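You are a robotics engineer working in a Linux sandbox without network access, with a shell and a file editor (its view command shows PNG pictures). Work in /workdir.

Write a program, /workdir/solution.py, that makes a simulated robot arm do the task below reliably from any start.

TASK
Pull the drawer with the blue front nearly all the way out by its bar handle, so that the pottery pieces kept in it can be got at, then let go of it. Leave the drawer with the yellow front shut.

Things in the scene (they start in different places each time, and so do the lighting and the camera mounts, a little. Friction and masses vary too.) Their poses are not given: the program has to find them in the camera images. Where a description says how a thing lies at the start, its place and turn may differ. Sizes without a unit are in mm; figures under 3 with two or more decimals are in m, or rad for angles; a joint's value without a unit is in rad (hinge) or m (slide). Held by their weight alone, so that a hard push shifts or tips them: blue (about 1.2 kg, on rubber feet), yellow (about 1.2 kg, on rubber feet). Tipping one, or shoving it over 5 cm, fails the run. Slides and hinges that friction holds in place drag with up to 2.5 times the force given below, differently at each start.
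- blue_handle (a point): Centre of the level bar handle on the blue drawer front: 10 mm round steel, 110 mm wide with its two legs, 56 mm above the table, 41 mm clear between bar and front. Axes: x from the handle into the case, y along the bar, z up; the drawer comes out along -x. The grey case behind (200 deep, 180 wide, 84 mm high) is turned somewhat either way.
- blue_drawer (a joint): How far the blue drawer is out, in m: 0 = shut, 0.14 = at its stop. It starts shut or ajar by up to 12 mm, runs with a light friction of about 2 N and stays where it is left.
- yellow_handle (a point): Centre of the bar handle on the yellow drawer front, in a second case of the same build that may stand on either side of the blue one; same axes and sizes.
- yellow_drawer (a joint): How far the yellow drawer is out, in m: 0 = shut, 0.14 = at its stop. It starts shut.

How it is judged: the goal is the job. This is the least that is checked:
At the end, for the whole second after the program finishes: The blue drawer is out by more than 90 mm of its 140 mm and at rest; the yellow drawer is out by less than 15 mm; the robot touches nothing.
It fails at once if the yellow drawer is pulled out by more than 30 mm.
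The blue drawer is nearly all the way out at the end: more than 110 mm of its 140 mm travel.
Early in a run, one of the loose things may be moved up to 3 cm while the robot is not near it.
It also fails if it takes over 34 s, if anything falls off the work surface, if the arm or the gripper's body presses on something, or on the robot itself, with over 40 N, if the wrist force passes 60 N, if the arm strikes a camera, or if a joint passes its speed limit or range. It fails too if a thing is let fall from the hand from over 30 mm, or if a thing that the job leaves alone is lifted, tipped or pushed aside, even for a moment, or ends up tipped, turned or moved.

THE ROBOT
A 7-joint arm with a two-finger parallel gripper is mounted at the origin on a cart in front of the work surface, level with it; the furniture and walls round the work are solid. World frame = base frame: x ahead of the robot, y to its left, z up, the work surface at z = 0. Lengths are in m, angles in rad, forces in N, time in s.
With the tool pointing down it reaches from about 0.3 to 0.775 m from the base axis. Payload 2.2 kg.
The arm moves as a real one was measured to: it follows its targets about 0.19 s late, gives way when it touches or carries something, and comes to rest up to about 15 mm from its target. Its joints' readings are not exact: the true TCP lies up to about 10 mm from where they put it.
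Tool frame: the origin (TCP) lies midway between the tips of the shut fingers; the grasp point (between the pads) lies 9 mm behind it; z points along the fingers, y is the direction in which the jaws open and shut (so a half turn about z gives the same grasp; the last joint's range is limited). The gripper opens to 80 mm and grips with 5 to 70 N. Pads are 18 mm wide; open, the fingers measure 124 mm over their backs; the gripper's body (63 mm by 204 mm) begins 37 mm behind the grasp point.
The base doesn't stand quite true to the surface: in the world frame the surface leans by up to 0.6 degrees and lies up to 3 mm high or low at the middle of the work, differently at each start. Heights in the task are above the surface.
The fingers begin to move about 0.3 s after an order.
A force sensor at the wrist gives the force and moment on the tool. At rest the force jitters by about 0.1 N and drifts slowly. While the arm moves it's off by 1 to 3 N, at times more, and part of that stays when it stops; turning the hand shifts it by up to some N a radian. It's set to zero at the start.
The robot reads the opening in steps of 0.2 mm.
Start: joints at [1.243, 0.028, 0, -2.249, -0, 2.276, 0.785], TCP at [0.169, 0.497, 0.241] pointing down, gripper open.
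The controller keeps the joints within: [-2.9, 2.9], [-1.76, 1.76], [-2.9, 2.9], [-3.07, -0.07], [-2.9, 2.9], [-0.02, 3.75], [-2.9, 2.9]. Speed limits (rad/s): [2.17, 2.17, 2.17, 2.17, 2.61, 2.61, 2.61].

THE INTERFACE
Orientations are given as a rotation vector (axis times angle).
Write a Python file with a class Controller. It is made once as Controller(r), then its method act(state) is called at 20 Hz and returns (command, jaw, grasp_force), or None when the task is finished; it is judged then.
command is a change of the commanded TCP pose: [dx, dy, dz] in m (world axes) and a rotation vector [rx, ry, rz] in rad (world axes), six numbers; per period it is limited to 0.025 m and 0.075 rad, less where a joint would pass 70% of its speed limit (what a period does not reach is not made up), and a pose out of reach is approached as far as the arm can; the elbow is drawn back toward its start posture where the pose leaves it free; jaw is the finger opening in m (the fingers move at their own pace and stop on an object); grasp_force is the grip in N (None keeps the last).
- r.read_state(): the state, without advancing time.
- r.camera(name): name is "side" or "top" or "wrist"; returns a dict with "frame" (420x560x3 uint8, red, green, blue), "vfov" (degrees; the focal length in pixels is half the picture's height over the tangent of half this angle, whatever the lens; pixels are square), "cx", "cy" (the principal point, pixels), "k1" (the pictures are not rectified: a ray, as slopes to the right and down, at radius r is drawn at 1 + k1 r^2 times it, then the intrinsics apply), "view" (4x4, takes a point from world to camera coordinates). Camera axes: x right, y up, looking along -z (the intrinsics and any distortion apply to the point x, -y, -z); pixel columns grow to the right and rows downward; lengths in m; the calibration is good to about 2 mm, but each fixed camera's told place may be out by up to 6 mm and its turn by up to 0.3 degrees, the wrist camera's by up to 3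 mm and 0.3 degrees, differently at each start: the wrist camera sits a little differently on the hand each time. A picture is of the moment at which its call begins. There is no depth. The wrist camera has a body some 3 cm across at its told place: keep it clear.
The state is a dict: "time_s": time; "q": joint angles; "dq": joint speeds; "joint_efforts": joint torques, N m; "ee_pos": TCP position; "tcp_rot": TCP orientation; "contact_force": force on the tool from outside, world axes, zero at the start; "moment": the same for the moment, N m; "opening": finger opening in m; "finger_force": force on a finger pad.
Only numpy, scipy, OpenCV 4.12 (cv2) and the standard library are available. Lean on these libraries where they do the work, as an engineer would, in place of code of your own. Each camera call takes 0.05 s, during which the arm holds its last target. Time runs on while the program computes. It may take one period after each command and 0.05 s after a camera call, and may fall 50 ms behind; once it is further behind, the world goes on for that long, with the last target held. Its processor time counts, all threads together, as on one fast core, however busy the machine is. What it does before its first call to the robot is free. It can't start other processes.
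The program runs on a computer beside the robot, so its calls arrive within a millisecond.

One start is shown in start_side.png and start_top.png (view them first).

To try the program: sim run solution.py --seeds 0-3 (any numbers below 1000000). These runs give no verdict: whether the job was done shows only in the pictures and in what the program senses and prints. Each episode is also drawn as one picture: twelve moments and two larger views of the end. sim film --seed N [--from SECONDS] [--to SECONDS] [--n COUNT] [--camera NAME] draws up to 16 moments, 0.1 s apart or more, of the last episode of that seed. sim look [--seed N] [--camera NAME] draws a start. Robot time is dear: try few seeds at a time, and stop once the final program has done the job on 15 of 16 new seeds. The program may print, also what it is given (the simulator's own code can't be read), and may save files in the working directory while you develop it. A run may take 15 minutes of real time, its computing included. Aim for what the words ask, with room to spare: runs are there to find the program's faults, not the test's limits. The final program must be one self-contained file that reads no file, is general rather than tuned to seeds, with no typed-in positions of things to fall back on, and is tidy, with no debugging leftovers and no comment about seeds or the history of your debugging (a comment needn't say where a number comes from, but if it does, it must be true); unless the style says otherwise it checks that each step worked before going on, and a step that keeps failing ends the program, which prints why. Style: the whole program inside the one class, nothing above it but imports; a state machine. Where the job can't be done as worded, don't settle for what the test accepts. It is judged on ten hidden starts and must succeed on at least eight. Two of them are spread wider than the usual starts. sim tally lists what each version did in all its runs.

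View /workdir/start_side.png

View /workdir/start_top.png

```bash
cd /workdir; ls -la; sim --help; sim run --help; sim look --help; sim film --help; python3 -c "import sys,scipy,numpy;print(sys.version,scipy.__version__,numpy.__version__)"; nproc
```

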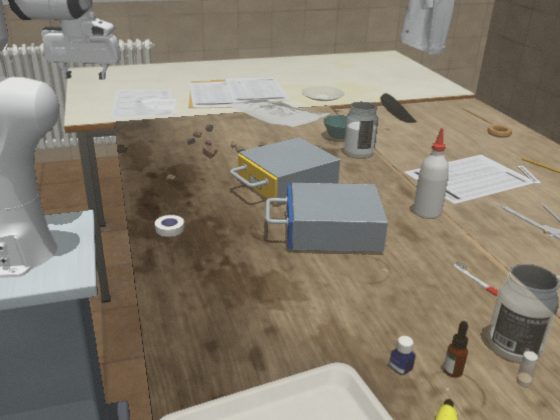

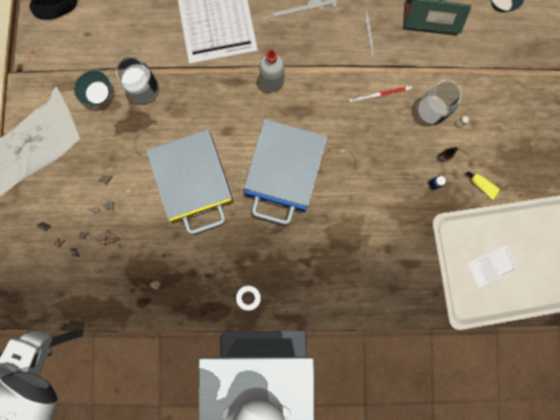

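```text
total 668
drwxr-xr-x  3 agent agent   4096 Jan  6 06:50 .
drwxr-xr-x 23 root  root    4096 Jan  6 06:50 ..
drwxr-xr-x  2 agent agent   4096 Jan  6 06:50 pics
-rw-r--r--  1 agent agent 346601 Jan  1  1970 start_side.png
-rw-r--r--  1 agent agent 321157 Jan  1  1970 start_top.png
usage: sim [-h] {run,look,film,tally} ...

positional arguments:
  {run,look,film,tally}

options:
  -h, --help            show this help message and exit
usage: sim run [-h] [--seeds SEEDS] [--film] program

positional arguments:
  program

options:
  -h, --help     show this help message and exit
  --seeds SEEDS
  --film
usage: sim look [-h] [--seed SEED] [--camera CAMERA]

options:
  -h, --help       show this help message and exit
  --seed SEED
  --camera CAMERA
usage: sim film [-h] [--seed SEED] [--from START] [--to STOP] [--n N]
                [--camera CAMERA]

options:
  -h, --help       show this help message and exit
  --seed SEED
  --from START
  --to STOP
  --n N
  --camera CAMERA
3.13.15 (main, Aug  5 2026, 12:25:43) [GCC 15.3.0] 1.16.1 2.3.5
4
```

```bash
cd /workdir; for s in 0 1 2; do sim look --seed $s; done; sim look --seed 0 --camera wrist; ls pics; sim tally
```

```text
picture: /workdir/pics/look_1.png
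picture: /workdir/pics/look_2.png
picture: /workdir/pics/look_3.png
picture: /workdir/pics/look_4.png
look_1.png
look_2.png
look_3.png
look_4.png
no runs yet
```

```bash
cd /workdir; python3 -c "
import cv2
for i in range(1,5): print(cv2.imread(f'pics/look_{i}.png').shape)"
```

View /workdir/pics/look_1.png

View /workdir/pics/look_4.png

```text
(420, 560, 3)
(420, 560, 3)
(420, 560, 3)
(420, 560, 3)
```

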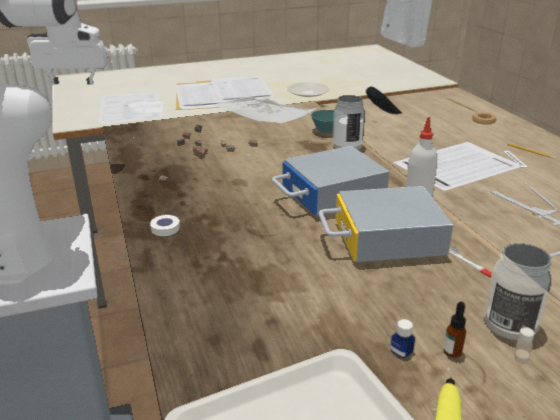

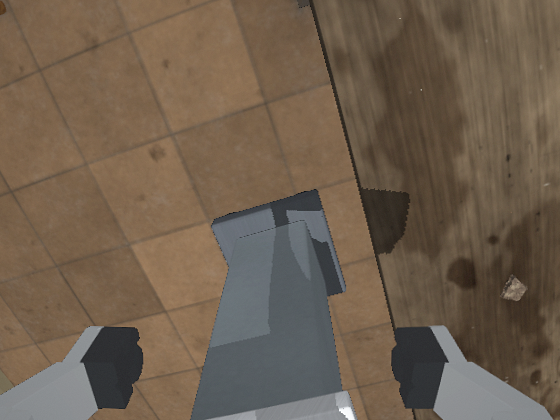

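```bash
cd /workdir; for s in $(seq 0 11); do sim look --seed $s --camera top; done >/dev/null; python3 -c "
import cv2,numpy as np
I=[cv2.imread(f'pics/look_{i}.png')[40:340,80:480] for i in range(5,17)]
cv2.imwrite('m.png',np.vstack([np.hstack(I[i:i+4]) for i in (0,4,8)]))"
mkdir -p d; cat > probe.py <<E
import numpy as np,pickle,time
class Controller:
    def __init__(s,r): s.r=r
    def act(s,st):
        d={n:s.r.camera(n) for n in ('top','side','wrist')}
        d['st']=st
        pickle.dump(d,open('/workdir/d/p0.pkl','wb'))
        print(st)
        for n in ('top','side','wrist'): print(n,{k:v for k,v in d[n].items() if k!='frame'}, np.linalg.inv(d[n]['view']))
        return None
E
sim run probe.py --seeds 0
```

View /workdir/m.png

```text
seed 0: ran (1.45 s)
  peaks (forces smoothed over 0.04 s; joint_speed as a share of its limit): {'wrist_N': 0.05, 'joint_speed': 0.0}
  printed:
    {'time_s': 0.0, 'q': array([ 1.24289820e+00,  2.93932652e-02,  1.03644631e-04, -2.25029810e+00,
            1.68024640e-07,  2.27604343e+00,  7.85404030e-01]), 'dq': array([-2.12932440e-03, -3.13758562e-04, -2.08358617e-03,  5.41670203e-05,
            9.67327049e-04,  3.40602829e-03, -5.50127677e-05]), 'joint_efforts': array([-6.14187630e-02, -2.97425340e+01, -1.90697775e-02,  2.11661213e+01,
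            4.72678460e-01,  2.36929155e+00,  6.52367330e-02]), 'ee_pos': array([0.1687514 , 0.49623738, 0.23956135]), 'tcp_rot': array([ 2.55241094,  1.82796501, -0.00465839]), 'contact_force': array([0., 0., 0.]), 'moment': array([-0.00263328, -0.0017033 , -0.00396087]), 'finger_force': 0.0, 'opening': 0.080522}
    top {'vfov': 46.75265058578682, 'cx': 280.33732994329483, 'cy': 214.37223328357635, 'k1': -0.09136927195915479, 'view': array([[ 0.00266058, -0.99998957, -0.00371175, -0.05232513],
           [ 0.99419275,  0.0022458 ,  0.1075906 , -0.55583697],
           [-0.10758114, -0.00397645,  0.99418836, -1.32291374],
           [ 0.        ,  0.        ,  0.        ,  1.        ]])} [[ 0.00266058  0.99419275 -0.10758114  0.41042773]
     [-0.99998957  0.0022458  -0.00397645 -0.05633679]
     [-0.00371175  0.1075906   0.99418836  1.37483405]
     [ 0.          0.          0.          1.        ]]
    side {'vfov': 39.695191803461356, 'cx': 264.7222428086155, 'cy': 207.57393841338177, 'k1': 0.01748655092318234, 'view': array([[ 0.95261478, -0.30332177, -0.02282497, -0.53039235],
           [ 0.164759  ,  0.45145278,  0.87695203, -0.11349628],
           [-0.25569425, -0.83915808,  0.48003558, -1.27026569],
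           [ 0.        ,  0.        ,  0.        ,  1.        ]])} [[ 0.95261478  0.164759   -0.25569425  0.1991595 ]
     [-0.30332177  0.45145278 -0.83915808 -1.17559506]
     [-0.02282497  0.87695203  0.48003558  0.69719734]
     [ 0.          0.          0.          1.        ]]
    wrist {'vfov': 59.08075549230162, 'cx': 283.07979818963764, 'cy': 207.44920252539708, 'k1': -0.08011571985746592, 'view': array([[ 9.46637875e-01, -3.22299009e-01,  2.88809991e-04,
            -5.09988521e-03],
           [ 2.99229709e-01,  8.78546443e-01, -3.72314019e-01,
            -4.39560761e-01],
           [ 1.19742706e-01,  3.52532973e-01,  9.28106776e-01,
            -5.32651536e-01],
           [ 0.00000000e+00,  0.00000000e+00,  0.00000000e+00,
             1.00000000e+00]])} [[ 9.46637875e-01  2.99229709e-01  1.19742706e-01  2.00138519e-01]
     [-3.22299009e-01  8.78546443e-01  3.52532973e-01  5.72308084e-01]
     [ 2.88809991e-04 -3.72314019e-01  9.28106776e-01  3.30704339e-01]
     [ 0.00000000e+00  0.00000000e+00  0.00000000e+00  1.00000000e+00]]
1 run
```

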